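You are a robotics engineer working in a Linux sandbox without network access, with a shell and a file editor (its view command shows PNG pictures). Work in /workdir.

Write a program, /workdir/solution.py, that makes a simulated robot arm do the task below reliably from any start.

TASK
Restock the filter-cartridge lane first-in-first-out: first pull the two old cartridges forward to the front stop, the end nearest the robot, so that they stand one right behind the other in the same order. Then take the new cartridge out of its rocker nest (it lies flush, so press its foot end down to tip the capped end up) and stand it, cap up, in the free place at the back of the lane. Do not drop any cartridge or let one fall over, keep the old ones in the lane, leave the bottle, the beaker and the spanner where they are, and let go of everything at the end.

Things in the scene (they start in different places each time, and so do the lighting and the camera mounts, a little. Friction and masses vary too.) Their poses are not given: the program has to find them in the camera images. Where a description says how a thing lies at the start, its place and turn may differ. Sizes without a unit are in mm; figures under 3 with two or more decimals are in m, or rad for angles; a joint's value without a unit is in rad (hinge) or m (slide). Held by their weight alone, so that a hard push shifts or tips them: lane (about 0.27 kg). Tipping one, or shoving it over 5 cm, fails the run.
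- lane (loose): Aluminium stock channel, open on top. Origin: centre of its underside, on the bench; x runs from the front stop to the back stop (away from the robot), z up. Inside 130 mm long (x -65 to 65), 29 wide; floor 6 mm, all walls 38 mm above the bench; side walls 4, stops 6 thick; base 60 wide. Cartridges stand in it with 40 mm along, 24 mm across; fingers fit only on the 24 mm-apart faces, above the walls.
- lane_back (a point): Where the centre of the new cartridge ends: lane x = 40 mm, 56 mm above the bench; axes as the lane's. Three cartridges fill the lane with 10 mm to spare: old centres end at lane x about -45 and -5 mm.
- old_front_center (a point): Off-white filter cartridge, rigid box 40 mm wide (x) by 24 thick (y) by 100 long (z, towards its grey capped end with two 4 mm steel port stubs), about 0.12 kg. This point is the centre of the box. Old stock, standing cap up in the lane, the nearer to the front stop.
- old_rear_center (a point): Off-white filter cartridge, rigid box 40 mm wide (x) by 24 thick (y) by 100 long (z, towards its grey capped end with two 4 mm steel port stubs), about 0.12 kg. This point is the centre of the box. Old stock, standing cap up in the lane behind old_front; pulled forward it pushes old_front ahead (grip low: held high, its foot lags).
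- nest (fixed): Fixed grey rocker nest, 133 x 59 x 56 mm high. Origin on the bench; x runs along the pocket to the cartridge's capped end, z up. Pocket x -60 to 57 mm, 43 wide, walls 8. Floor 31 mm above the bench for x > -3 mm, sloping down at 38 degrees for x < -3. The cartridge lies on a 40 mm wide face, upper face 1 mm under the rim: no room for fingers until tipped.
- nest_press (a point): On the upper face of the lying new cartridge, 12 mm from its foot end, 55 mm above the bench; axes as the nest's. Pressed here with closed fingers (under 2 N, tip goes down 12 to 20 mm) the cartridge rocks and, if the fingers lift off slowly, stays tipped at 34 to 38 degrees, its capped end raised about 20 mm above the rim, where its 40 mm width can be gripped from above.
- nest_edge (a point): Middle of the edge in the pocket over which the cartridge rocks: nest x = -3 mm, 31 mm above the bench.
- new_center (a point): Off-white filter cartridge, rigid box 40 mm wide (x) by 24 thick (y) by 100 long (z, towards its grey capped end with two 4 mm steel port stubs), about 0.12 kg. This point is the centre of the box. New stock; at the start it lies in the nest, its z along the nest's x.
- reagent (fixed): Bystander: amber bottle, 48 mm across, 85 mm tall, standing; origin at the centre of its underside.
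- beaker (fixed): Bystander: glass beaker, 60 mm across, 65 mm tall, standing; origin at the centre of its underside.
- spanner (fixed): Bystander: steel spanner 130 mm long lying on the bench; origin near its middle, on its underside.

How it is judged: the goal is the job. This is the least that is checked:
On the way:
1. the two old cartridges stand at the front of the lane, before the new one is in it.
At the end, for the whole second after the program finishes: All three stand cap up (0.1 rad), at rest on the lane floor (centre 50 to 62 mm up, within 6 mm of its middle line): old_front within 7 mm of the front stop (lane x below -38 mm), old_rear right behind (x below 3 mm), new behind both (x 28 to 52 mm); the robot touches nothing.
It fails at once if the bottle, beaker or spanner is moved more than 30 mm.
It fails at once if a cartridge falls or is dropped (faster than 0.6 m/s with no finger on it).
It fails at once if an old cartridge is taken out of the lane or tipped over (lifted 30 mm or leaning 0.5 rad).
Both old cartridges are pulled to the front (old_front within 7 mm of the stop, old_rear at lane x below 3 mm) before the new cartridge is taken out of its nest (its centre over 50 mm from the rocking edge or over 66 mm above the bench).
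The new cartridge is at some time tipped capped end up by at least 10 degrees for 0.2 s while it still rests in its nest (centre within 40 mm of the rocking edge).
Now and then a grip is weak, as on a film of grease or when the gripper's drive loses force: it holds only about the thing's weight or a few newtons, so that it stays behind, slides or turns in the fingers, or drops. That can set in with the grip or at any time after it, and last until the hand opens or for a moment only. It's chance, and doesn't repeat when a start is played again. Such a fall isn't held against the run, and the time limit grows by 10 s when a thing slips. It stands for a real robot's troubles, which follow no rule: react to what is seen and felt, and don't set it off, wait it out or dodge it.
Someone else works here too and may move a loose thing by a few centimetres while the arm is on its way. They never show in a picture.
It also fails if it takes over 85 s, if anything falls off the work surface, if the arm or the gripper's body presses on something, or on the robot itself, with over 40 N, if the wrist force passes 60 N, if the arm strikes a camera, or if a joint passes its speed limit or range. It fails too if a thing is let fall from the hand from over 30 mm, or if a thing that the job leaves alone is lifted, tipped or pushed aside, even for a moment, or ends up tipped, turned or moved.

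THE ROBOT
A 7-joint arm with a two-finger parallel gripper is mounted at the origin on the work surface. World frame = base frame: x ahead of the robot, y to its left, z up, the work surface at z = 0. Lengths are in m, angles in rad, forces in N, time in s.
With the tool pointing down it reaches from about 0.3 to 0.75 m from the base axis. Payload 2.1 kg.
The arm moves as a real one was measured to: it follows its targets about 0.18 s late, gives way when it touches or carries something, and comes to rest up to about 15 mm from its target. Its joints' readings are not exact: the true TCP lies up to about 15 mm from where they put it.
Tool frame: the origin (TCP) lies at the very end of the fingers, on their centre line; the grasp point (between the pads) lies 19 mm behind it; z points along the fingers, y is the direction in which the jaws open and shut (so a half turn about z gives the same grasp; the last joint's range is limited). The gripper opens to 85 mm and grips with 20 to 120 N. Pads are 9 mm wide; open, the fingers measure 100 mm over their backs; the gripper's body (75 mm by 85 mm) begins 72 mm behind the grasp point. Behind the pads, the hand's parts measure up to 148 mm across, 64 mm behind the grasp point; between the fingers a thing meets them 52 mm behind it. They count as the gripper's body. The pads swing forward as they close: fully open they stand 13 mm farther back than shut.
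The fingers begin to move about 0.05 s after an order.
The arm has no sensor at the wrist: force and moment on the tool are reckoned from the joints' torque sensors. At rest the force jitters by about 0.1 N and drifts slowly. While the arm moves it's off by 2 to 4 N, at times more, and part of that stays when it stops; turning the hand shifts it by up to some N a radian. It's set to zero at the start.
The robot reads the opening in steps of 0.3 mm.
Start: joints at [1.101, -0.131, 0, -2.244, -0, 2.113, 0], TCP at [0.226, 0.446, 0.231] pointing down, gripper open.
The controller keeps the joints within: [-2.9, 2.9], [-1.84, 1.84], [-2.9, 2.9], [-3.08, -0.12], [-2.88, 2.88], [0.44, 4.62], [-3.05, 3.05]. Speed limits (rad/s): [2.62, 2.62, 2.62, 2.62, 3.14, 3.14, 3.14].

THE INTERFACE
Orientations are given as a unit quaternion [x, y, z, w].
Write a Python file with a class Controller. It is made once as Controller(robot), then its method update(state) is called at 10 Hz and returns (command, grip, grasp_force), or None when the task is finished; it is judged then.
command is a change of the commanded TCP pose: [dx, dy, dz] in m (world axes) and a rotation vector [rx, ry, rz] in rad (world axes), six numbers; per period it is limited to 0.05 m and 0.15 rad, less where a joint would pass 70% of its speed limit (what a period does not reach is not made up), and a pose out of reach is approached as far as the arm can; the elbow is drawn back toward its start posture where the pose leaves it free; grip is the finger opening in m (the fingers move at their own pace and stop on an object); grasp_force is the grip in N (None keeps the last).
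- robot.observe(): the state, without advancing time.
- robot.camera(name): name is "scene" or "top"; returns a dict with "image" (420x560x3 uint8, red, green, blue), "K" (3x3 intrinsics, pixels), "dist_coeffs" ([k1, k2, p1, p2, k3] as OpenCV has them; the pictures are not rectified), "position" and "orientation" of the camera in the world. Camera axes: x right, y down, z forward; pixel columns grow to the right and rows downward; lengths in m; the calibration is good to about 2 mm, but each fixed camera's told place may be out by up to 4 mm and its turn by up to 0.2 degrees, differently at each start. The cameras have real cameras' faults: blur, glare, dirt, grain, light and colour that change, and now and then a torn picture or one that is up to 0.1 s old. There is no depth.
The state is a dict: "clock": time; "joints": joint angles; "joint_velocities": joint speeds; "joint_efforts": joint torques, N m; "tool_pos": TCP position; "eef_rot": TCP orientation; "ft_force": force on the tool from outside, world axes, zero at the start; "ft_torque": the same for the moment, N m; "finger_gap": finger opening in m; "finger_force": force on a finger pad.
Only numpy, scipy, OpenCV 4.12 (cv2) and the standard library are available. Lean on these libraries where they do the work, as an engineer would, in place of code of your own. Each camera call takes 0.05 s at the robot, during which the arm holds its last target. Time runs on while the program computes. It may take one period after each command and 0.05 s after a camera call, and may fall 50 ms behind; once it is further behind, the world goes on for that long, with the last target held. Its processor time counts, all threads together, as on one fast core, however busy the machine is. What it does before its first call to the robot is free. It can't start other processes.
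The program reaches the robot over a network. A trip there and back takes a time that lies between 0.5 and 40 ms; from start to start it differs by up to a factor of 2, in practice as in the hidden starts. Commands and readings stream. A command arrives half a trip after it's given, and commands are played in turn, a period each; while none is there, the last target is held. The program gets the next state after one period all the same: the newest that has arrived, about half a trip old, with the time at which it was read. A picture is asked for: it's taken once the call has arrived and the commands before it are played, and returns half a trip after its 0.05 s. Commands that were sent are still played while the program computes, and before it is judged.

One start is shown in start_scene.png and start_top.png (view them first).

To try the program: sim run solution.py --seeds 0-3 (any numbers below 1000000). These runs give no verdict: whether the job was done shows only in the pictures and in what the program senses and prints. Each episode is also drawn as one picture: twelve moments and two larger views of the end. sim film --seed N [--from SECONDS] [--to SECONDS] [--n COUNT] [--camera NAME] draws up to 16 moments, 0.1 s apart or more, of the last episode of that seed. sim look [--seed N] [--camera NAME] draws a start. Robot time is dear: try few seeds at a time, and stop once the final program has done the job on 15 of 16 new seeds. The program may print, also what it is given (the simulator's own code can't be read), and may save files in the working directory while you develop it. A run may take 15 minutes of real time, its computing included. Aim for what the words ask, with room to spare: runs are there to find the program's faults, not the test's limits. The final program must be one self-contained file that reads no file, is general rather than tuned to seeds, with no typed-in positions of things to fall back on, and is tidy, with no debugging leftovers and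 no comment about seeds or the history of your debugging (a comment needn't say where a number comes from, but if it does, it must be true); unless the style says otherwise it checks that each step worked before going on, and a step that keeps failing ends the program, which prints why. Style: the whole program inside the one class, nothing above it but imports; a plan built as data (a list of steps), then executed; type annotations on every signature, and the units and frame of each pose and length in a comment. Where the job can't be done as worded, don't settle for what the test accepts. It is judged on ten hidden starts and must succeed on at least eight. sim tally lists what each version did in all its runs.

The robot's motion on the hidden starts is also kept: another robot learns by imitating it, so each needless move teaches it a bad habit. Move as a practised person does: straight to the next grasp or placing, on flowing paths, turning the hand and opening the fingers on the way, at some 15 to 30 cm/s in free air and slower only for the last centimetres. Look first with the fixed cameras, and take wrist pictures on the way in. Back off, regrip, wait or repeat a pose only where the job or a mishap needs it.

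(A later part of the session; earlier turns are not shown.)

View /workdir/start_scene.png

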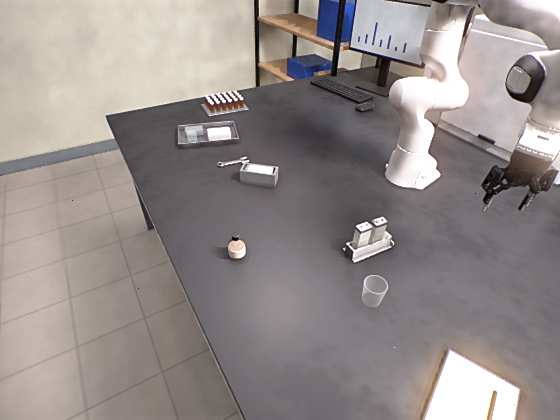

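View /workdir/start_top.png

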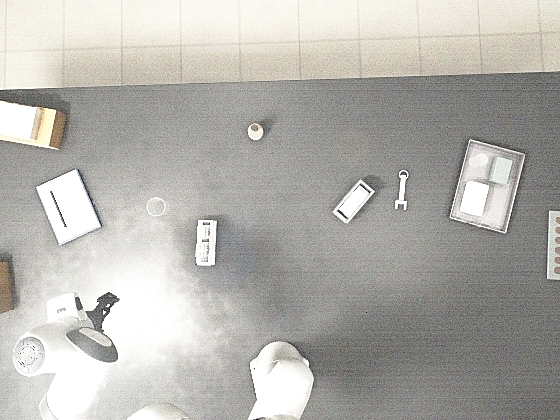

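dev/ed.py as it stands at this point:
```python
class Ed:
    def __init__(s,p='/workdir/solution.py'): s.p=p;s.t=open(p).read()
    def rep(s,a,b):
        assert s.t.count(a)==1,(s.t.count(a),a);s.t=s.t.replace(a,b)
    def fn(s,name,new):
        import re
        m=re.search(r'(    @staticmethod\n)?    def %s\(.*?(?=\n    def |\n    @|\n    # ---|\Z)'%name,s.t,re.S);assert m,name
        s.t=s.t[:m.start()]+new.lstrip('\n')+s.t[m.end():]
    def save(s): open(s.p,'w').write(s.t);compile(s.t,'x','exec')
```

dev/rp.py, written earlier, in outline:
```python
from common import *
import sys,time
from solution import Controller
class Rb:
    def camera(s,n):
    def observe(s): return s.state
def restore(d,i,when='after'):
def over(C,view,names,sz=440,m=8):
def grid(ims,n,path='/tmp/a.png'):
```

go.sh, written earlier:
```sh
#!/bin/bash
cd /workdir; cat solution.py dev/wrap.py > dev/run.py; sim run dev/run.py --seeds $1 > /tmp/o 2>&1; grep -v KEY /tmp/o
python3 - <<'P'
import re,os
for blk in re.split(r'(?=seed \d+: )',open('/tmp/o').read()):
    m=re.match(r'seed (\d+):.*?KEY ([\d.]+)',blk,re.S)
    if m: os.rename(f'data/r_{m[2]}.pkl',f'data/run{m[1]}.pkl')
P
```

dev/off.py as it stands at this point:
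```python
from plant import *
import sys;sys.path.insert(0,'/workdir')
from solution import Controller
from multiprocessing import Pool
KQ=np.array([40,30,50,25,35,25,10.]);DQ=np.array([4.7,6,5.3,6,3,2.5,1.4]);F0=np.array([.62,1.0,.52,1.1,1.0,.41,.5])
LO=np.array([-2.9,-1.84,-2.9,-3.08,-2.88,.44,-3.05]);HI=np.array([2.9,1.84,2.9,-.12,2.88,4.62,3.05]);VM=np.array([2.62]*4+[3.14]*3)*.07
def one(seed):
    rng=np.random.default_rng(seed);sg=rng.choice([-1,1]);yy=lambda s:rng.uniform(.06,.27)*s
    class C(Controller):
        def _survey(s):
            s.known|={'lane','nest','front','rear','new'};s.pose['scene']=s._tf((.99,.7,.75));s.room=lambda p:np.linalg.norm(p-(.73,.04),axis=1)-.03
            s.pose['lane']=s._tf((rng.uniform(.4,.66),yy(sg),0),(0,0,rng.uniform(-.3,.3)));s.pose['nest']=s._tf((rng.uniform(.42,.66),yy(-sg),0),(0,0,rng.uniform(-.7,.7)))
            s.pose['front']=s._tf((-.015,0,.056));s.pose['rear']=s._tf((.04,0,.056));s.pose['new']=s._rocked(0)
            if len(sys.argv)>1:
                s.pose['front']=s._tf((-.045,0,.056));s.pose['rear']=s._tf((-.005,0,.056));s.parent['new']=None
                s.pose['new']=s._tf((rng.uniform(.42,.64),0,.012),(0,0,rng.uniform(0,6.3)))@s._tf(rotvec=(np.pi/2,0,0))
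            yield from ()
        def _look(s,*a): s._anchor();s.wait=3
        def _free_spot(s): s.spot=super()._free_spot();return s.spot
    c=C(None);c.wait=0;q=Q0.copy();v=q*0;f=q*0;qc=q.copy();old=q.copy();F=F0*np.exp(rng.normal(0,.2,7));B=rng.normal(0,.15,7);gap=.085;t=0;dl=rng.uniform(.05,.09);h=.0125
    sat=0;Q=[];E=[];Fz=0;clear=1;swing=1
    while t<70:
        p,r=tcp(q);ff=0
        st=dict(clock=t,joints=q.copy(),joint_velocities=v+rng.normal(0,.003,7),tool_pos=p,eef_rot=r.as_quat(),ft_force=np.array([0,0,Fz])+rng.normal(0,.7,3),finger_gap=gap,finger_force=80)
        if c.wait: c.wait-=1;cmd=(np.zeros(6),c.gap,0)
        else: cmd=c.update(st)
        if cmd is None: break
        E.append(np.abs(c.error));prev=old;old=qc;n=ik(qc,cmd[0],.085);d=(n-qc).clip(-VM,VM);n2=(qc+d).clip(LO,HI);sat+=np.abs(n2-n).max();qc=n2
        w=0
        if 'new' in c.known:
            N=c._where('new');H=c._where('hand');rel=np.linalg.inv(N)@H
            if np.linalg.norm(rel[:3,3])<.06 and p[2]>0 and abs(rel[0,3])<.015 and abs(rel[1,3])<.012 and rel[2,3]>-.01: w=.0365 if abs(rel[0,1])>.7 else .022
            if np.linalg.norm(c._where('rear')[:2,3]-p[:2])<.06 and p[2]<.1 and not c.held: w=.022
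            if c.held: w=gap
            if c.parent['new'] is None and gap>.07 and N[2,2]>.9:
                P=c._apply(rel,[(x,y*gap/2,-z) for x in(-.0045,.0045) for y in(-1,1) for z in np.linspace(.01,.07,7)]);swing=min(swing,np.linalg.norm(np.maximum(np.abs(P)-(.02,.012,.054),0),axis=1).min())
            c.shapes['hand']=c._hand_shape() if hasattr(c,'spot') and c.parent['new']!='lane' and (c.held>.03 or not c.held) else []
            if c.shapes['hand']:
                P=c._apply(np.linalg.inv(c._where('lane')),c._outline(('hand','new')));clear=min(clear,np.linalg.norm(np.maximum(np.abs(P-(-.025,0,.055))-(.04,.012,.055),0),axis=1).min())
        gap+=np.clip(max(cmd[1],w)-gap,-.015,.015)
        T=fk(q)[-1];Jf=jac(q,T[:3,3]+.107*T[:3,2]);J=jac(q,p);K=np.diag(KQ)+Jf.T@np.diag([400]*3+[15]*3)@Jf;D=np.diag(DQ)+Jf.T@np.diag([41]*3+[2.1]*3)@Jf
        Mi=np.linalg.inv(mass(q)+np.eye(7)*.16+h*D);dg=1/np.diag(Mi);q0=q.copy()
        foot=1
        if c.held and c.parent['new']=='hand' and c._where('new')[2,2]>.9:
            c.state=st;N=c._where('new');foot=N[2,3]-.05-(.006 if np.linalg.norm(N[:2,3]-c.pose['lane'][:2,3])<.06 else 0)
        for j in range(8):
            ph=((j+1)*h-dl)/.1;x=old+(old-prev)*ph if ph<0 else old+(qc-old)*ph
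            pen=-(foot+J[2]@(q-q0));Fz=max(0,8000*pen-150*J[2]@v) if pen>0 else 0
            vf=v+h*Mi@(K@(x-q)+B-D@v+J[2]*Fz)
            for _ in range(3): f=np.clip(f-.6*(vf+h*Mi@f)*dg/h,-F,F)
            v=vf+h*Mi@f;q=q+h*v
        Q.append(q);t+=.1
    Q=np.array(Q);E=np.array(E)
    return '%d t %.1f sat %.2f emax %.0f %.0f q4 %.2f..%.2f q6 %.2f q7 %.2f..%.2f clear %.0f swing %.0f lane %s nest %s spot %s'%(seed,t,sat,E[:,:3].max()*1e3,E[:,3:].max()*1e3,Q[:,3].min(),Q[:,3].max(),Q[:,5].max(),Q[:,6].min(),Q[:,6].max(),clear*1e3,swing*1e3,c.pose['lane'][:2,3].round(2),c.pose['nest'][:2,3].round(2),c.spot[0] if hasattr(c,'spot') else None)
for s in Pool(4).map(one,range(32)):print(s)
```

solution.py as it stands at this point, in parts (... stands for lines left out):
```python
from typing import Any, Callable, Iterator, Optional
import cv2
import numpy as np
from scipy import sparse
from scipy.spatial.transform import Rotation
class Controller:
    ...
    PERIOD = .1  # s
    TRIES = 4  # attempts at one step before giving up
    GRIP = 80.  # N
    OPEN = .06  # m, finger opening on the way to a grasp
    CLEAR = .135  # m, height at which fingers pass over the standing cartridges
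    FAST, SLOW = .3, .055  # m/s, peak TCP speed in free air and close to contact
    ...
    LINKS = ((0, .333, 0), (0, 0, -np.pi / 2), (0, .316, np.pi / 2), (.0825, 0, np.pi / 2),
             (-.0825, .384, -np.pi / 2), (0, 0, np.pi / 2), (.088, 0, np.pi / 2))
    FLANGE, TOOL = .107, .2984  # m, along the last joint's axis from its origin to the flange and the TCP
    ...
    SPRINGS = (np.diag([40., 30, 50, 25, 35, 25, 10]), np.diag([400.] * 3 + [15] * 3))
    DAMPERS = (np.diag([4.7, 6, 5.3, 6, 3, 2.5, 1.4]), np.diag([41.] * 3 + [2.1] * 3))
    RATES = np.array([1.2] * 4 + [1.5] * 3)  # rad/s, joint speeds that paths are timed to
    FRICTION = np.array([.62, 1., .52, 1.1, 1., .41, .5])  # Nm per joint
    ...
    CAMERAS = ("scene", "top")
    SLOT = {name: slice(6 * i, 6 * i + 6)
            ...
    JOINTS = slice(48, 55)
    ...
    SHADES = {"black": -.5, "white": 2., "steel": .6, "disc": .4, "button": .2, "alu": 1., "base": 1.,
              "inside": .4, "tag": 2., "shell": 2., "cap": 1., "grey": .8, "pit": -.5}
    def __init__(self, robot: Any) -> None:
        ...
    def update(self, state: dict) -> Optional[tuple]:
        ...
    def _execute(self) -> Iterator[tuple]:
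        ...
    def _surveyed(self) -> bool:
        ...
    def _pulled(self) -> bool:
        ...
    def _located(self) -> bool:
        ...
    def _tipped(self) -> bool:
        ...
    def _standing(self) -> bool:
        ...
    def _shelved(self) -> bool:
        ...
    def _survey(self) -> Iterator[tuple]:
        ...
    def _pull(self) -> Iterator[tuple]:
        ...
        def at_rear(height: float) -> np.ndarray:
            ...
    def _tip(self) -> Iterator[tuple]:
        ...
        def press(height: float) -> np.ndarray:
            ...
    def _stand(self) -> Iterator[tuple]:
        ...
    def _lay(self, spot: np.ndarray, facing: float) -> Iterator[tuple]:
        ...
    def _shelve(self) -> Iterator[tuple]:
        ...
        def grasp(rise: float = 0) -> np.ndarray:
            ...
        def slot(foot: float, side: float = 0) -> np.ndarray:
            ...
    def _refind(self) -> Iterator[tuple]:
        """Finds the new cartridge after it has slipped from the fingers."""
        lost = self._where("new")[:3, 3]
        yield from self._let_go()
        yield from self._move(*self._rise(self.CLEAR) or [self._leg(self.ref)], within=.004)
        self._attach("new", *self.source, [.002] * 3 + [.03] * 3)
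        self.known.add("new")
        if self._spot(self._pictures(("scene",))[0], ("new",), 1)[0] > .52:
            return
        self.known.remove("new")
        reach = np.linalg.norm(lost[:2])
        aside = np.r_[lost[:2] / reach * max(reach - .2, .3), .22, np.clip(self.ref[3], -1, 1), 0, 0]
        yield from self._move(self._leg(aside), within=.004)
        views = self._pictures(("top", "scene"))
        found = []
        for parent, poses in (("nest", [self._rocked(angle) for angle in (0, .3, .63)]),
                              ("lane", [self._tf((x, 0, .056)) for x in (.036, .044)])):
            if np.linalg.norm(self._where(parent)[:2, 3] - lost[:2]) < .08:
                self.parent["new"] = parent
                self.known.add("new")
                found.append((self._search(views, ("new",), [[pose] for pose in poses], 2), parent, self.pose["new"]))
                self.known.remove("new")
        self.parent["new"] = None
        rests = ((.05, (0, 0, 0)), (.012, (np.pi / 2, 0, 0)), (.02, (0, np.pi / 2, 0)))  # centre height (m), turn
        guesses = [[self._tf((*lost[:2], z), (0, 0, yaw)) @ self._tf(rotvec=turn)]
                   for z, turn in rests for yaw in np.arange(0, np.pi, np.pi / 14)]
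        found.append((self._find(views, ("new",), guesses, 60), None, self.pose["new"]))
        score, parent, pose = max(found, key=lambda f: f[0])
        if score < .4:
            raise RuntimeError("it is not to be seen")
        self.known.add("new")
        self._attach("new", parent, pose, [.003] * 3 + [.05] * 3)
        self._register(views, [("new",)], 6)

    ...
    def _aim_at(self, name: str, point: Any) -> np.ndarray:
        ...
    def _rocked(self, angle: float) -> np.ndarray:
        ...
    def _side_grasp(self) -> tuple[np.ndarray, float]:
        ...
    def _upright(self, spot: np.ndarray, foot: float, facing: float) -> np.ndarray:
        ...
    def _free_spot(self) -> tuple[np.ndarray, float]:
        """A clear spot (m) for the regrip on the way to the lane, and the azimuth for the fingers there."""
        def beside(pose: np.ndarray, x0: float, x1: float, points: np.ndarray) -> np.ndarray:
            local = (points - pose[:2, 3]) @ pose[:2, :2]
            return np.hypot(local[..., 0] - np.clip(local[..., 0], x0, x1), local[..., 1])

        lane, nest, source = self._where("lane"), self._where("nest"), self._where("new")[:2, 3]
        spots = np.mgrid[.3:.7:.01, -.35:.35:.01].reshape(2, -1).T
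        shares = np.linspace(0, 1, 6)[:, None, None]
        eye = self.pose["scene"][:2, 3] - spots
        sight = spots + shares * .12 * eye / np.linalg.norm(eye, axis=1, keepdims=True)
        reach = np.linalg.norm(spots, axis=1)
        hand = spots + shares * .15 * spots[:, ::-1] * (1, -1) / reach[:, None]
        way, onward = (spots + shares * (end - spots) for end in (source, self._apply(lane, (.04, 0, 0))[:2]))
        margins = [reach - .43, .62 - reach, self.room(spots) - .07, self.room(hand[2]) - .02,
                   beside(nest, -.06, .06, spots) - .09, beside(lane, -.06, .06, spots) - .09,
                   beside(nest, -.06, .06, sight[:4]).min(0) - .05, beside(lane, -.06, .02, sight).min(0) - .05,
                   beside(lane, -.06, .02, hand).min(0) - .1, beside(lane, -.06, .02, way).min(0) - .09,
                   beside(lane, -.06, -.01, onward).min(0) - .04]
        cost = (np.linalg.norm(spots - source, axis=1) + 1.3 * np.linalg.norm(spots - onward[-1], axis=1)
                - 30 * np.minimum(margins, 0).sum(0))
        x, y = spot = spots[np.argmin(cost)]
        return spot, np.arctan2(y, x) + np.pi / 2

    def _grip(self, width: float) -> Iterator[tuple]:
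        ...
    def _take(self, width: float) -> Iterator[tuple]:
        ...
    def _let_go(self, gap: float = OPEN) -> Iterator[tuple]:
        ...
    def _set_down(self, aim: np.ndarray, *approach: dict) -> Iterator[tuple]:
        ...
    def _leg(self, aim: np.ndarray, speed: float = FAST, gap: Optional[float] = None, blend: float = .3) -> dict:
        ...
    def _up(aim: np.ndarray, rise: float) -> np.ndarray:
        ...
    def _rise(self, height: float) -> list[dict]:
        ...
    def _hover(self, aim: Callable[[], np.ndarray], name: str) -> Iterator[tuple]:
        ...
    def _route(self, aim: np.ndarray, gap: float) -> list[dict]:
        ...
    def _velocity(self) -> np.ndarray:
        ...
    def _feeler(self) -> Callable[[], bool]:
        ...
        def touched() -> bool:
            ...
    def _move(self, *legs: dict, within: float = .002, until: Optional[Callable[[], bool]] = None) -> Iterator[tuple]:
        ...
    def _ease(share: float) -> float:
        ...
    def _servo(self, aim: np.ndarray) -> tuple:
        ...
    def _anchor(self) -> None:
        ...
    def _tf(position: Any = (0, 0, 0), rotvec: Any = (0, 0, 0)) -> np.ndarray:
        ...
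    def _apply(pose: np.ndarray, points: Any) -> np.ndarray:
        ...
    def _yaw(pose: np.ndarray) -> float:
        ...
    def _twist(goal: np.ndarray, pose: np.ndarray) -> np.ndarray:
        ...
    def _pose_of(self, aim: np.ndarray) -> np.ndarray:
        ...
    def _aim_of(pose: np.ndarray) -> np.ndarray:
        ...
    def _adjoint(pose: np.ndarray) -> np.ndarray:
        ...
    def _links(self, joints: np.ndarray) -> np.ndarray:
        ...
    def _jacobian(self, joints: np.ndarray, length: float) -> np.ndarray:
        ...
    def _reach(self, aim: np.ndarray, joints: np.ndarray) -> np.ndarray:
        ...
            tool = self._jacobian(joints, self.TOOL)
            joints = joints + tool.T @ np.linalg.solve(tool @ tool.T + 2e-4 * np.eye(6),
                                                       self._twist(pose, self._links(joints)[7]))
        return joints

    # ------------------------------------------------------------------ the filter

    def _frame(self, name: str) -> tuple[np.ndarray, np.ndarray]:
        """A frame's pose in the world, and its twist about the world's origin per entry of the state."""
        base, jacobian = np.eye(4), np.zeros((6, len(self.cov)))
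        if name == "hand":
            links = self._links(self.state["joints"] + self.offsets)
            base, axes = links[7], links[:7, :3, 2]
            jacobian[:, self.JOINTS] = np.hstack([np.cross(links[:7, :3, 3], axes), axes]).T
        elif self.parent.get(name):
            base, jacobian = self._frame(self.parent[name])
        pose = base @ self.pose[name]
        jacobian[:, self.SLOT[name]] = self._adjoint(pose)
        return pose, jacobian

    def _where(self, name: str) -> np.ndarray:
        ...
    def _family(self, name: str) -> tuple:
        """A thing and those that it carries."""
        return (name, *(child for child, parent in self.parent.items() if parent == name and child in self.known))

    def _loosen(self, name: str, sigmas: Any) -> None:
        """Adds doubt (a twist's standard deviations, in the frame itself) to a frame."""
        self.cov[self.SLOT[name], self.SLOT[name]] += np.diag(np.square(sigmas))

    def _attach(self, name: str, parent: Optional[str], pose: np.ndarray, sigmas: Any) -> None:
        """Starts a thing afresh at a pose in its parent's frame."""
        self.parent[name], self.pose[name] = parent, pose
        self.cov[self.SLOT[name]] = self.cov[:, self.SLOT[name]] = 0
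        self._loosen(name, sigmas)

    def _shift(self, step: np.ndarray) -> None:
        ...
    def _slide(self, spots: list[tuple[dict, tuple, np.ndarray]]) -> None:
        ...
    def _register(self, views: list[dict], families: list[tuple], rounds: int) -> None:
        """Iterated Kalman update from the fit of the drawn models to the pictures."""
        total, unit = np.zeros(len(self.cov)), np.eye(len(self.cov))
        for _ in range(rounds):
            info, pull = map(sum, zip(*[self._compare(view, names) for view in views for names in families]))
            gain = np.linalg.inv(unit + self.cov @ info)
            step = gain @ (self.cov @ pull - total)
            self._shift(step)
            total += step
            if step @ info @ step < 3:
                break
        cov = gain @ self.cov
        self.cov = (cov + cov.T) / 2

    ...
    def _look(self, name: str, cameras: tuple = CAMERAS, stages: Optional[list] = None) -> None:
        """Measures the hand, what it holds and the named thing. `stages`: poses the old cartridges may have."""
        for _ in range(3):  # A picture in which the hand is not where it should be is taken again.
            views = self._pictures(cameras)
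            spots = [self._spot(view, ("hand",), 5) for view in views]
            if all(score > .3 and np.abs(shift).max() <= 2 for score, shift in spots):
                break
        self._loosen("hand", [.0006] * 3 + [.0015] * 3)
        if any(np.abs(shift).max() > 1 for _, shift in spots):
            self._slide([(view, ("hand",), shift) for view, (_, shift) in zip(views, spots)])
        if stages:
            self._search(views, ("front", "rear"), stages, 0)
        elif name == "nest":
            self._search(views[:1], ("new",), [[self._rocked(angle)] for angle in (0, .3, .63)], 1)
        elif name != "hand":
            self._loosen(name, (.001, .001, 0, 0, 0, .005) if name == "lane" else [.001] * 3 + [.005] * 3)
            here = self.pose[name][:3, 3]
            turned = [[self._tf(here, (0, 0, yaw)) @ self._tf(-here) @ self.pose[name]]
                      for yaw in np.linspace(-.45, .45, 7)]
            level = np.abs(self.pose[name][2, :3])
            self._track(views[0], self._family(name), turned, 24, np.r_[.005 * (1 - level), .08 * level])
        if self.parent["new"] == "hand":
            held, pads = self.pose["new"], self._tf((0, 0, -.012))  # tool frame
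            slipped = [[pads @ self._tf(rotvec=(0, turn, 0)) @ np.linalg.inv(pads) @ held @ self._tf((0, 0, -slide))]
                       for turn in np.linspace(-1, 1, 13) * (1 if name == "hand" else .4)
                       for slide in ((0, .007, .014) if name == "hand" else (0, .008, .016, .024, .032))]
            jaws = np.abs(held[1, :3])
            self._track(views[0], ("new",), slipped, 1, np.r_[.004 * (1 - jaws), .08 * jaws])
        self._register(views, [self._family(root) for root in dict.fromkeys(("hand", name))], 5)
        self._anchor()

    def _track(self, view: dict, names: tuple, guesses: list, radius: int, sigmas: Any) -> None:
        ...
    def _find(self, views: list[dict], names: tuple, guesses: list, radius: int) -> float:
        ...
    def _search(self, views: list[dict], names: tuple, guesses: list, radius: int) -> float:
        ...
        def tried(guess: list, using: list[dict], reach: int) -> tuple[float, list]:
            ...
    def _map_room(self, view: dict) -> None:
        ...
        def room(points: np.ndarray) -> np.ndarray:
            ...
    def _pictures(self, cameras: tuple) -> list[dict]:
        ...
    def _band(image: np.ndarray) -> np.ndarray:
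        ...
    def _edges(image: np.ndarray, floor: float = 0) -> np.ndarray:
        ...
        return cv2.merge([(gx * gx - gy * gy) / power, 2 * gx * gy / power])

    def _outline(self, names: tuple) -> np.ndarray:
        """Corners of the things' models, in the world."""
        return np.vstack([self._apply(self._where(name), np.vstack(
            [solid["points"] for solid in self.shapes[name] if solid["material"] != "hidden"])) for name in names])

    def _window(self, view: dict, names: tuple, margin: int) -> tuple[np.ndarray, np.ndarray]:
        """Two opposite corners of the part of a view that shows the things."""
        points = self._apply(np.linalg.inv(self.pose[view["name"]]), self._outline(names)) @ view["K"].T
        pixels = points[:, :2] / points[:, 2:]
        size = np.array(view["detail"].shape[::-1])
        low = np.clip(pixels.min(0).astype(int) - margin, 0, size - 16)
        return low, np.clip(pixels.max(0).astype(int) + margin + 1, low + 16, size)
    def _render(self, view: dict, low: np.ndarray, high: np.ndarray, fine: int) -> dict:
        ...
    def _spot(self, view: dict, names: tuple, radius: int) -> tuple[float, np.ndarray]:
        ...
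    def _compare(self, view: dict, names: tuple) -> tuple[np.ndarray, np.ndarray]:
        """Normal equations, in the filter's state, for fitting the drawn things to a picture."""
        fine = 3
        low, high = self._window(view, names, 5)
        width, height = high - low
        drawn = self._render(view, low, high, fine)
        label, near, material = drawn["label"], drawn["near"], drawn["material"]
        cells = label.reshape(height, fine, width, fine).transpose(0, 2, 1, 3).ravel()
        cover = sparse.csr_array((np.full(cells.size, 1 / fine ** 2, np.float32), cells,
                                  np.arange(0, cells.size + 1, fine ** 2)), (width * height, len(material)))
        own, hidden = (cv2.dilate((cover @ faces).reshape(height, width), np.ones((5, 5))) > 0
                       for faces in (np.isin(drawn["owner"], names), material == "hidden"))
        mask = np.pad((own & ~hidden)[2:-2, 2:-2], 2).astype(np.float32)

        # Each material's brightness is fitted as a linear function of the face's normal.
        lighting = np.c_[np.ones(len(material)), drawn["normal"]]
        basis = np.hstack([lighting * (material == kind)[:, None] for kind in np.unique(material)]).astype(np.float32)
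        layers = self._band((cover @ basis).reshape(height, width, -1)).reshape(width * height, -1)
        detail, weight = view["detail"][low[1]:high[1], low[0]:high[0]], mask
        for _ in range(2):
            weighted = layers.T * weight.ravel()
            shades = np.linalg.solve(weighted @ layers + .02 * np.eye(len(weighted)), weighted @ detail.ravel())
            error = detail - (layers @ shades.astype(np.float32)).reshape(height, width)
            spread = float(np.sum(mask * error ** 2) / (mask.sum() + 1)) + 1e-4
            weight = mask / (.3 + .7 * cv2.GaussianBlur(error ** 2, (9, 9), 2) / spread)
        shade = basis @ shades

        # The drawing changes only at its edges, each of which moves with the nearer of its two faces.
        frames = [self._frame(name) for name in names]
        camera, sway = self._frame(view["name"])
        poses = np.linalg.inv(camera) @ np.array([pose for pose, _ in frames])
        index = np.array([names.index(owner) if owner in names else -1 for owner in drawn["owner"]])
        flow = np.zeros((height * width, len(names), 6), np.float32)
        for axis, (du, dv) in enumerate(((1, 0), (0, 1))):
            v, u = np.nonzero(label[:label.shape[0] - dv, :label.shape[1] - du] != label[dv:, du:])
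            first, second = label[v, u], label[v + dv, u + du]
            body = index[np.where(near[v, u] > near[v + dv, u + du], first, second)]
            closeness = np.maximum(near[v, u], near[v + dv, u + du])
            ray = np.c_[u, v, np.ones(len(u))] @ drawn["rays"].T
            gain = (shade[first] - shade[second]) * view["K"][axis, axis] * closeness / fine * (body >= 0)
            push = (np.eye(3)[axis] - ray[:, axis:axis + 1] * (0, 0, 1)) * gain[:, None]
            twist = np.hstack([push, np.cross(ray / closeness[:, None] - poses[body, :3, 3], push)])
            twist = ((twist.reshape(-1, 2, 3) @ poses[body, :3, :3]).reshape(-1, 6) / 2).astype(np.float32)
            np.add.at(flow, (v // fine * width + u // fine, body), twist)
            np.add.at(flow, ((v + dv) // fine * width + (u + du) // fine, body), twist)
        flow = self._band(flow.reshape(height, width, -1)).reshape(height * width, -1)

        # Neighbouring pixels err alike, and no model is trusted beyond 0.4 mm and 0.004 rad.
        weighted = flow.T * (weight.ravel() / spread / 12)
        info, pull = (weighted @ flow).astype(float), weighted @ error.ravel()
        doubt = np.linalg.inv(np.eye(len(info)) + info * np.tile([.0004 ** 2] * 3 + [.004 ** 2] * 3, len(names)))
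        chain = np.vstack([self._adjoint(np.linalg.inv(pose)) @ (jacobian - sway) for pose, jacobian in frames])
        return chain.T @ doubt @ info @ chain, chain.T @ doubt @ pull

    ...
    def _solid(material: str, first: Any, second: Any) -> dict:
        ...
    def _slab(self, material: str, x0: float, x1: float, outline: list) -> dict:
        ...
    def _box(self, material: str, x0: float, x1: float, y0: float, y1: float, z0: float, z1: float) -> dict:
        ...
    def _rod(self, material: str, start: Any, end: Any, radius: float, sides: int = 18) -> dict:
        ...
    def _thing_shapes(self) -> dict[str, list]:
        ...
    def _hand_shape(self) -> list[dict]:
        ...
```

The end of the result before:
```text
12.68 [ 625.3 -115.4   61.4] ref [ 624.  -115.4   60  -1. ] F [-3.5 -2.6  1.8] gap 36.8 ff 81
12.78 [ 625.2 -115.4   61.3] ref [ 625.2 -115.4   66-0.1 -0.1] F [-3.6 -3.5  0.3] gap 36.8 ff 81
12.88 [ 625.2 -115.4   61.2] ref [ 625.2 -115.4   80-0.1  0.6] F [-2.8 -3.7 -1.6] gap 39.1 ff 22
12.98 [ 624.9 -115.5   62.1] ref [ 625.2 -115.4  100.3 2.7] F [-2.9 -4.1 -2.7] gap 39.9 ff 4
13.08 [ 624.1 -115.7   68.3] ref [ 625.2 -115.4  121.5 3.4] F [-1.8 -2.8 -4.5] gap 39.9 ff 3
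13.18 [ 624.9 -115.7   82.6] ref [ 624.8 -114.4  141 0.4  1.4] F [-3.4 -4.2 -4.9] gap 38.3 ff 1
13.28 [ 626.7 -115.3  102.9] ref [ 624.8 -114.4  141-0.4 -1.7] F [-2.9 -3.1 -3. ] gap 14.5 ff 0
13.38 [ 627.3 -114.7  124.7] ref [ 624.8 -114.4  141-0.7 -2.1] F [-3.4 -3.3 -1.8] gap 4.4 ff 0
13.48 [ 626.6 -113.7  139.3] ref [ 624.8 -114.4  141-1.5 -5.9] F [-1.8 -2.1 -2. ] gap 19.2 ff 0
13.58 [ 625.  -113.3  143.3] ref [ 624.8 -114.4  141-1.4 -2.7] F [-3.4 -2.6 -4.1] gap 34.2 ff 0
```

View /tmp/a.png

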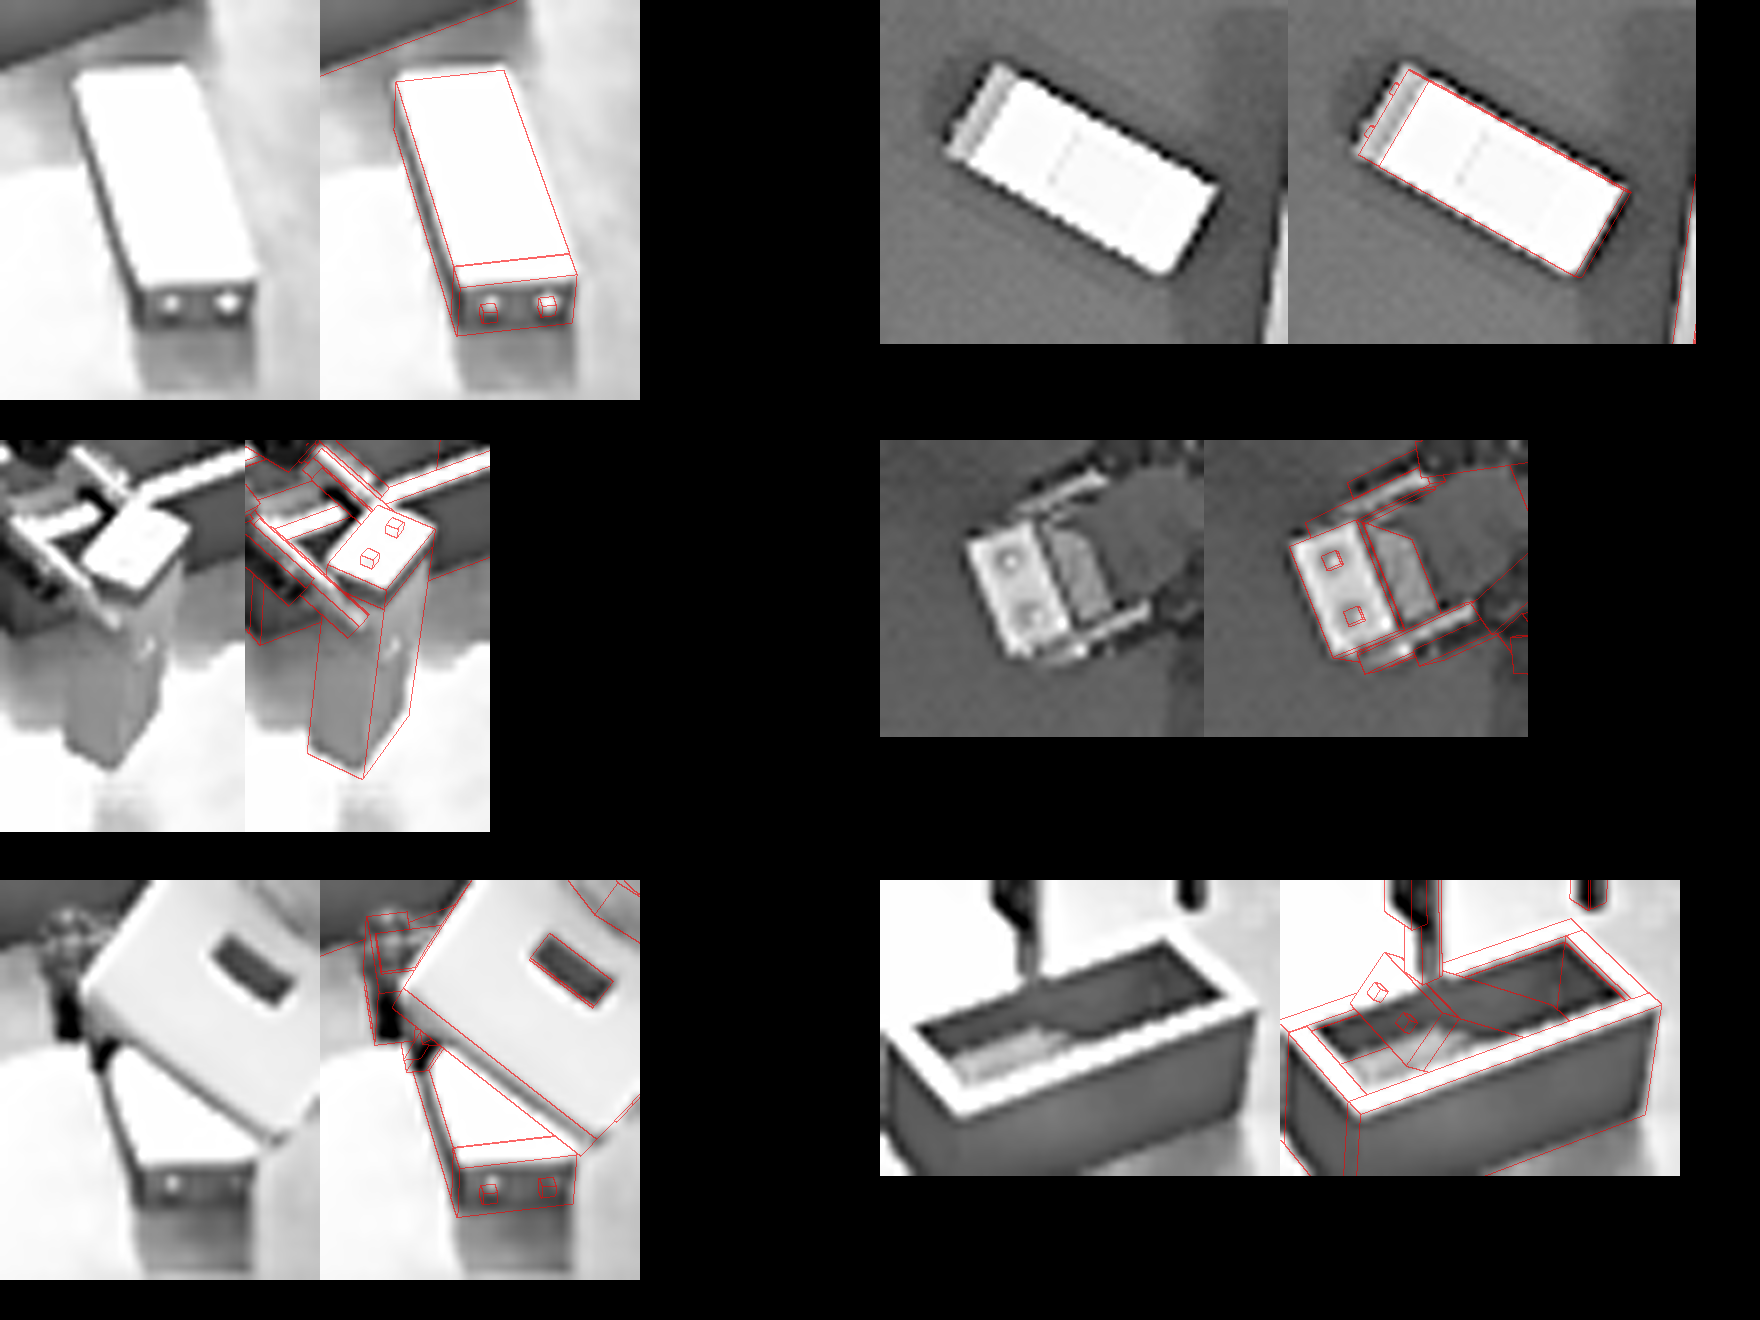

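```bash
cd /workdir/dev; python3 - <<'E'
from ed import Ed
e=Ed()
e.rep('''        self._attach("new", parent, pose, [.003] * 3 + [.05] * 3)
        self._register(views, [("new",)], 6)
''','''        self._attach("new", parent, pose, np.zeros(6))
        self._loosen("new", [.002] * 3 + [.04] * 3 if parent else self._flat("new", .004, .08))
        self._register(views, [("new",)], 6)
        if not parent and abs(pose[2, 2]) < .5:  # Only the fine fit tells which end of it has the cap.
            ends, misfits = [self.pose["new"], self.pose["new"] @ self._tf(rotvec=(0, np.pi, 0))], []
            for self.pose["new"] in ends:
                misfits.append(np.prod([self._compare(view, ("new",))[2] for view in views]))
            self.pose["new"] = ends[np.argmin(misfits)]
''')
e.rep('''            for self.pose["new"] in ends:
''','''            for end in ends:
                self.pose["new"] = end
''')
e.rep("            info, pull = map(sum","            info, pull, _ = map(sum")
e.rep("-> tuple[np.ndarray, np.ndarray]:\n        \"\"\"Normal equations, in the filter's state, for fitting the drawn things to a picture.","-> tuple[np.ndarray, np.ndarray, float]:\n        \"\"\"Normal equations, in the filter's state, for fitting the drawn things to a picture; and the misfit.")
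e.rep("chain.T @ doubt @ pull\n","chain.T @ doubt @ pull, spread\n")
e.rep('''    def _attach(self''','''    def _flat(self, name: str, shift: float, turn: float) -> np.ndarray:
        """Doubt that lets a thing resting on one of its faces shift (m) and turn (rad) only over the bench."""
        level = np.abs(self._where(name)[2, :3])
        return np.r_[shift * (1 - level), turn * level]

    def _attach(self''')
e.rep('''(.001, .001, 0, 0, 0, .005) if name == "lane" else [.001] * 3 + [.005] * 3)''','''self._flat(name, .001, .005))''')
e.rep('''            level = np.abs(self.pose[name][2, :3])
''','')
e.rep("np.r_[.005 * (1 - level), .08 * level])","self._flat(name, .005, .08))")
e.rep("        hand = spots + shares * .15 * spots","        lean = min(np.arccos(abs(self.pose[\"new\"][2, 2])), 1.1)\n        hand = spots + shares * .08 * np.tan(lean) * spots")
e.rep("self.room(hand[2]) - .02","self.room(hand[3]) - .02")
e.rep("beside(lane, -.06, .02, hand).min(0) - .1,","beside(lane, -.06, .02, hand).min(0) - .09,")
e.save()
o=Ed('off.py');o.rep("        for j in range(8):","        elif c.held and c.parent['new']=='hand' and abs(c._where('new')[2,2])<.1: c.state=st;foot=c._where('new')[2,3]-.012\n        for j in range(8):");o.save()
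E
export OMP_NUM_THREADS=1 OPENBLAS_NUM_THREADS=1; python3 off.py lying | grep -v restocked | cut -c1-85 | awk '$5>0.01||$17<15||/op/||/Mis/';  python3 off.py | grep -v restocked | awk '{print $3,$5,$17,$19}' | tr '\n' ';'
python3 - <<'E'
from rp import *
C,views,L=restore(run(8),5)
for k in range(2): print([C._compare(v,('new',))[2] for v in views]);C.pose['new']=C.pose['new']@C._tf(rotvec=(0,np.pi,0))
for s,i in((8,4),(9,4)):
    C,views,L=restore(run(s),i);print(C._spot(views[0],('new',),1))
E
F='grep -v -e hand.,..lane -e STEP -e peaks -e printed'
echo '[[1,0.45,0.008,0.3]]' > inj.json; ./go.sh 10 | cut -c1-215 | tail -n +9;  echo '[[2,1.2,0.006,0.5]]' > inj.json; ./go.sh 11 | cut -c1-215| tail -n +9
```

```text
14 t 23.4 sat 0.33 emax 19 45 q4 -2.74..-1.81 q6 3.25 q7 -2.36..1.21 clear 43 swing 1
26.6 0.00 swing lane;27.0 0.00 swing lane;24.3 0.00 swing lane;26.5 0.00 swing lane;24.9 0.00 swing lane;26.4 0.00 swing lane;25.2 0.00 swing lane;26.0 0.00 swing lane;25.2 0.00 swing lane;26.9 0.00 swing lane;25.0 0.00 swing lane;27.3 0.00 swing lane;25.7 0.00 swing lane;25.8 0.00 swing lane;27.7 0.00 swing lane;24.1 0.00 swing lane;25.1 0.00 swing lane;25.0 0.00 swing lane;23.4 0.00 swing lane;26.1 0.00 swing lane;24.4 0.00 swing lane;29.0 0.00 swing lane;26.2 0.00 swing lane;26.8 0.00 swing lane;26.6 0.00 swing lane;24.0 0.00 swing lane;25.3 0.00 swing lane;27.0 0.00 swing lane;24.3 0.00 swing lane;24.6 0.00 swing lane;28.4 0.00 swing lane;24.1 0.00 swing lane;[0.13736891577243804, 0.22178344259262084]
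[0.22747464308738707, 0.2458110583782196]
(0.18393101800434902, array([-1,  1]))
(0.6464820237907309, array([0, 0]))
    8.7   look ['hand', 'lane'] hand [-4.1, 8.2, -5.1] dlane [0.4, 1.0] old [-45.6, -0.4] [-4.3, 0.2] new nest [0.0, -0.8, 43.0] d [-0.0, -0.0, 0.0, 0.0, 0.0, 0.0] up 1.57
    8.7 STEP tip the new cartridge up
    13.3   look ['hand', 'nest'] hand [-6.3, 6.7, -2.4] dlane [0.2, -0.0] old [-45.7, -0.4] [-4.3, 0.1] new nest [-9.3, 0.4, 40.9] d [-1.6, 0.4, -1.6, 0.0, 7.3, -0.0] up 0.95
    13.3 STEP stand it on the bench
    14.8   took gap 36.3 F 81
    15.3   INJECT 1 0.45 0.008 0.3
    15.4   WEAK 5.3
    Mishap while trying to stand it on the bench: the cartridge slipped from the fingers.
    15.8 STEP find the slipped cartridge
    18.2   search ('new',) 0.23
    18.2   look ['new'] hand [-4.7, 2.5, -3.2] dlane [-0.0, 0.0] old [-45.7, -0.4] [-4.3, 0.1] new nest [0.1, -0.4, 43.6] d [9.3, -0.8, 2.7, -10.4, 607.8, -0.2] up 1.56
    18.2 STEP tip the new cartridge up
    22.5   look ['hand', 'nest'] hand [-6.2, 6.8, -2.2] dlane [0.1, -0.0] old [-45.7, -0.5] [-4.3, 0.1] new nest [-8.9, 0.2, 41.4] d [-1.3, 0.2, -1.0, 0.0, 7.2, -0.0] up 0.95
    22.5 STEP stand it on the bench
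    23.9   took gap 36.3 F 81
    24.2   WEAK 7.8
    27.6   search ('new',) 0.57
    27.6   look ['hand'] hand [-5.3, 8.1, -0.1] dlane [0.4, 0.3] old [-45.7, -0.4] [-4.3, 0.1] new hand [-18.7, 0.0, 28.0] d [-1.6, 0.0, -0.1, -0.4, -20.8, -0.0] up 0.02
    28.6   touch [-1.  -0.5  6. ]
    29.0 STEP set it into the back of the lane
    31.4   search ('new',) 0.78
    31.4   look ['hand', 'new'] hand [-6.9, 6.6, -4.2] dlane [-0.0, 0.4] old [-45.6, -0.4] [-4.3, 0.1] new None [576.3, 189.4, 50.0] d [-2.8, 9.9, -0.0, 0.0, 0.0, 27.1] up 0.00
    32.5   took gap 22.3 F 79
    35.4   look ['hand', 'lane'] hand [-2.4, 9.7, -4.9] dlane [0.1, 0.2] old [-45.6, -0.6] [-4.8, -0.0] new hand [1.0, 0.0, 8.0] d [0.9, 0.0, -0.2, -0.6, -4.7, 0.4] up 0.01
    36.6   touch [ 0.6  1.3 31.9]
    37.4   look ['hand', 'lane'] hand [-3.1, 9.7, -4.9] dlane [0.1, 0.3] old [-45.5, -0.7] [-4.9, -0.2] new hand [2.2, -0.0, 9.0] d [1.1, -0.0, 1.0, -18.1, 8.6, 30.5] up 0.01
    38.2   touch [ 0.5  0.5 30.7]
    Mishap while trying to set it into the back of the lane: the hand met something.
    38.5 STEP set it into the back of the lane
    40.0   look ['hand', 'lane'] hand [-2.7, 9.8, -4.6] dlane [0.0, 0.2] old [-45.5, -0.8] [-5.0, -0.2] new hand [2.2, -0.1, 8.4] d [-0.0, -0.1, -0.6, -5.9, -7.0, -5.5] up 0.01
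    41.2   touch [ 1.  -0.3 31.2]
    42.0   look ['hand', 'lane'] hand [-3.2, 9.8, -4.8] dlane [0.0, 0.2] old [-45.5, -0.8] [-5.1, -0.3] new hand [2.9, -0.1, 8.2] d [0.8, 0.0, -0.2, -6.0, -4.4, -8.3] up 0.01
    42.9   touch [-0.1 -0.3 31.1]
    43.8   look ['hand', 'lane'] hand [-3.3, 9.8, -4.9] dlane [0.0, 0.2] old [-45.5, -0.9] [-5.1, -0.3] new hand [3.0, -0.1, 8.3] d [0.1, -0.1, 0.2, -10.3, 8.0, 27.7] up 0.01
    44.5   touch [-0.1 -0.3 31.1]
    45.3   look ['hand', 'lane'] hand [-3.3, 9.8, -4.8] dlane [-0.0, 0.1] old [-45.5, -0.9] [-5.2, -0.4] new hand [3.0, -0.2, 8.2] d [0.0, -0.1, -0.1, -5.3, 3.0, 21.7] up 0.01
    46.8   touch [ 0.4 -0.5 -0.1]
    47.8   look ['hand', 'lane'] hand [-3.3, 9.6, -4.7] dlane [0.1, 0.2] old [-45.4, -1.0] [-5.1, -0.4] new lane [39.8, 0.1, 56.6] d [-0.6, 0.1, 0.6, -6.3, 1.4, 1.2] up 0.01
    The lane is restocked.
seed 10 drawn, picture: /workdir/pics/film_30_10.png
1 run
    5.7   WEAK 24.5
    6.2   search ('front', 'rear') 0.43
    6.2   look ['hand', 'lane'] hand [-5.8, 6.8, -3.9] dlane [1.4, 0.3] old [-18.1, -0.7] [39.0, 0.2] new nest [-0.6, -0.1, 43.0] d [-0.0, 0.0, 0.0, 0.0, 0.0, 0.0] up 1.57
    6.2 STEP pull the old cartridges to the front
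    8.8   search ('front', 'rear') 0.42
    8.8   look ['hand', 'lane'] hand [-6.2, 5.8, -3.8] dlane [0.4, 0.5] old [-44.6, -0.6] [-5.0, 0.1] new nest [-0.6, -0.1, 43.0] d [-0.0, 0.0, 0.0, 0.0, 0.0, 0.0] up 1.57
    8.8 STEP tip the new cartridge up
    13.6   look ['hand', 'nest'] hand [-8.2, 4.4, -2.0] dlane [0.2, -0.3] old [-44.7, -0.6] [-5.0, 0.0] new nest [-10.2, 0.5, 40.7] d [-2.5, 0.5, -1.8, 0.0, 15.7, -0.0] up 0.96
    13.6 STEP stand it on the bench
    14.9   took gap 36.3 F 81
    18.8   search ('new',) 0.34
    18.8   look ['hand'] hand [-3.5, 8.4, -0.7] dlane [-0.2, -0.0] old [-44.8, -0.6] [-5.0, 0.0] new hand [-17.2, 0.0, 30.3] d [-1.0, 0.0, 2.2, 0.3, -12.0, 0.2] up 0.01
    19.8   touch [-0.8  1.  -0. ]
    20.2 STEP set it into the back of the lane
    22.5   search ('new',) 0.40
    22.5   look ['hand', 'new'] hand [-7.2, 4.2, -3.4] dlane [-0.0, -0.1] old [-44.8, -0.7] [-5.0, 0.0] new None [490.1, 71.5, 50.0] d [1.1, 0.6, 0.0, 0.0, 0.0, 3.7] up 0.00
    23.2   took gap 22.3 F 78
    23.4   WEAK 9.8
    Mishap while trying to set it into the back of the lane: the cartridge slipped from the fingers.
    23.8 STEP find the slipped cartridge
    24.6   INJECT 2 1.2 0.006 0.5
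    26.1   search ('new',) 0.38
    Mishap while trying to find the slipped cartridge: it is not to be seen.
    26.1 STEP find the slipped cartridge
    27.0   search ('new',) 0.38
    Mishap while trying to find the slipped cartridge: it is not to be seen.
    27.0 STEP find the slipped cartridge
    28.0   search ('new',) 0.43
    28.0   look ['new'] hand [-6.0, 3.6, -3.2] dlane [-0.1, -0.1] old [-44.8, -0.7] [-5.0, 0.0] new None [488.0, 71.9, 50.0] d [-2.1, 0.5, 0.0, -0.0, -0.0, -3120.2] up 0.00
    28.0 STEP set it into the back of the lane
    30.2   search ('new',) 0.33
    30.2   look ['hand', 'new'] hand [-6.8, 4.8, -3.3] dlane [0.0, -0.0] old [-44.8, -0.7] [-5.0, -0.0] new None [488.6, 72.1, 50.0] d [0.5, 0.2, 0.0, 0.0, 0.0, -4.8] up 0.00
    31.7   took gap 22.3 F 78
    33.7   search ('new',) 0.27
    33.7   look ['hand', 'lane'] hand [-4.3, 7.3, -3.3] dlane [0.0, 0.2] old [-44.7, -1.3] [-4.6, 0.5] new hand [-0.5, -0.0, 8.6] d [-0.7, -0.0, 0.5, -0.1, 7.5, 0.1] up 0.01
    35.8   touch [-0.2  0.1 -0.2]
    36.8   look ['hand', 'lane'] hand [-4.5, 6.9, -3.4] dlane [0.2, 0.3] old [-44.8, -1.6] [-4.6, 0.3] new lane [39.7, 0.1, 55.4] d [-0.3, 0.1, -0.6, 4.5, 5.7, -2.1] up 0.01
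    The lane is restocked.
seed 11 drawn, picture: /workdir/pics/film_31_11.png
1 run
```

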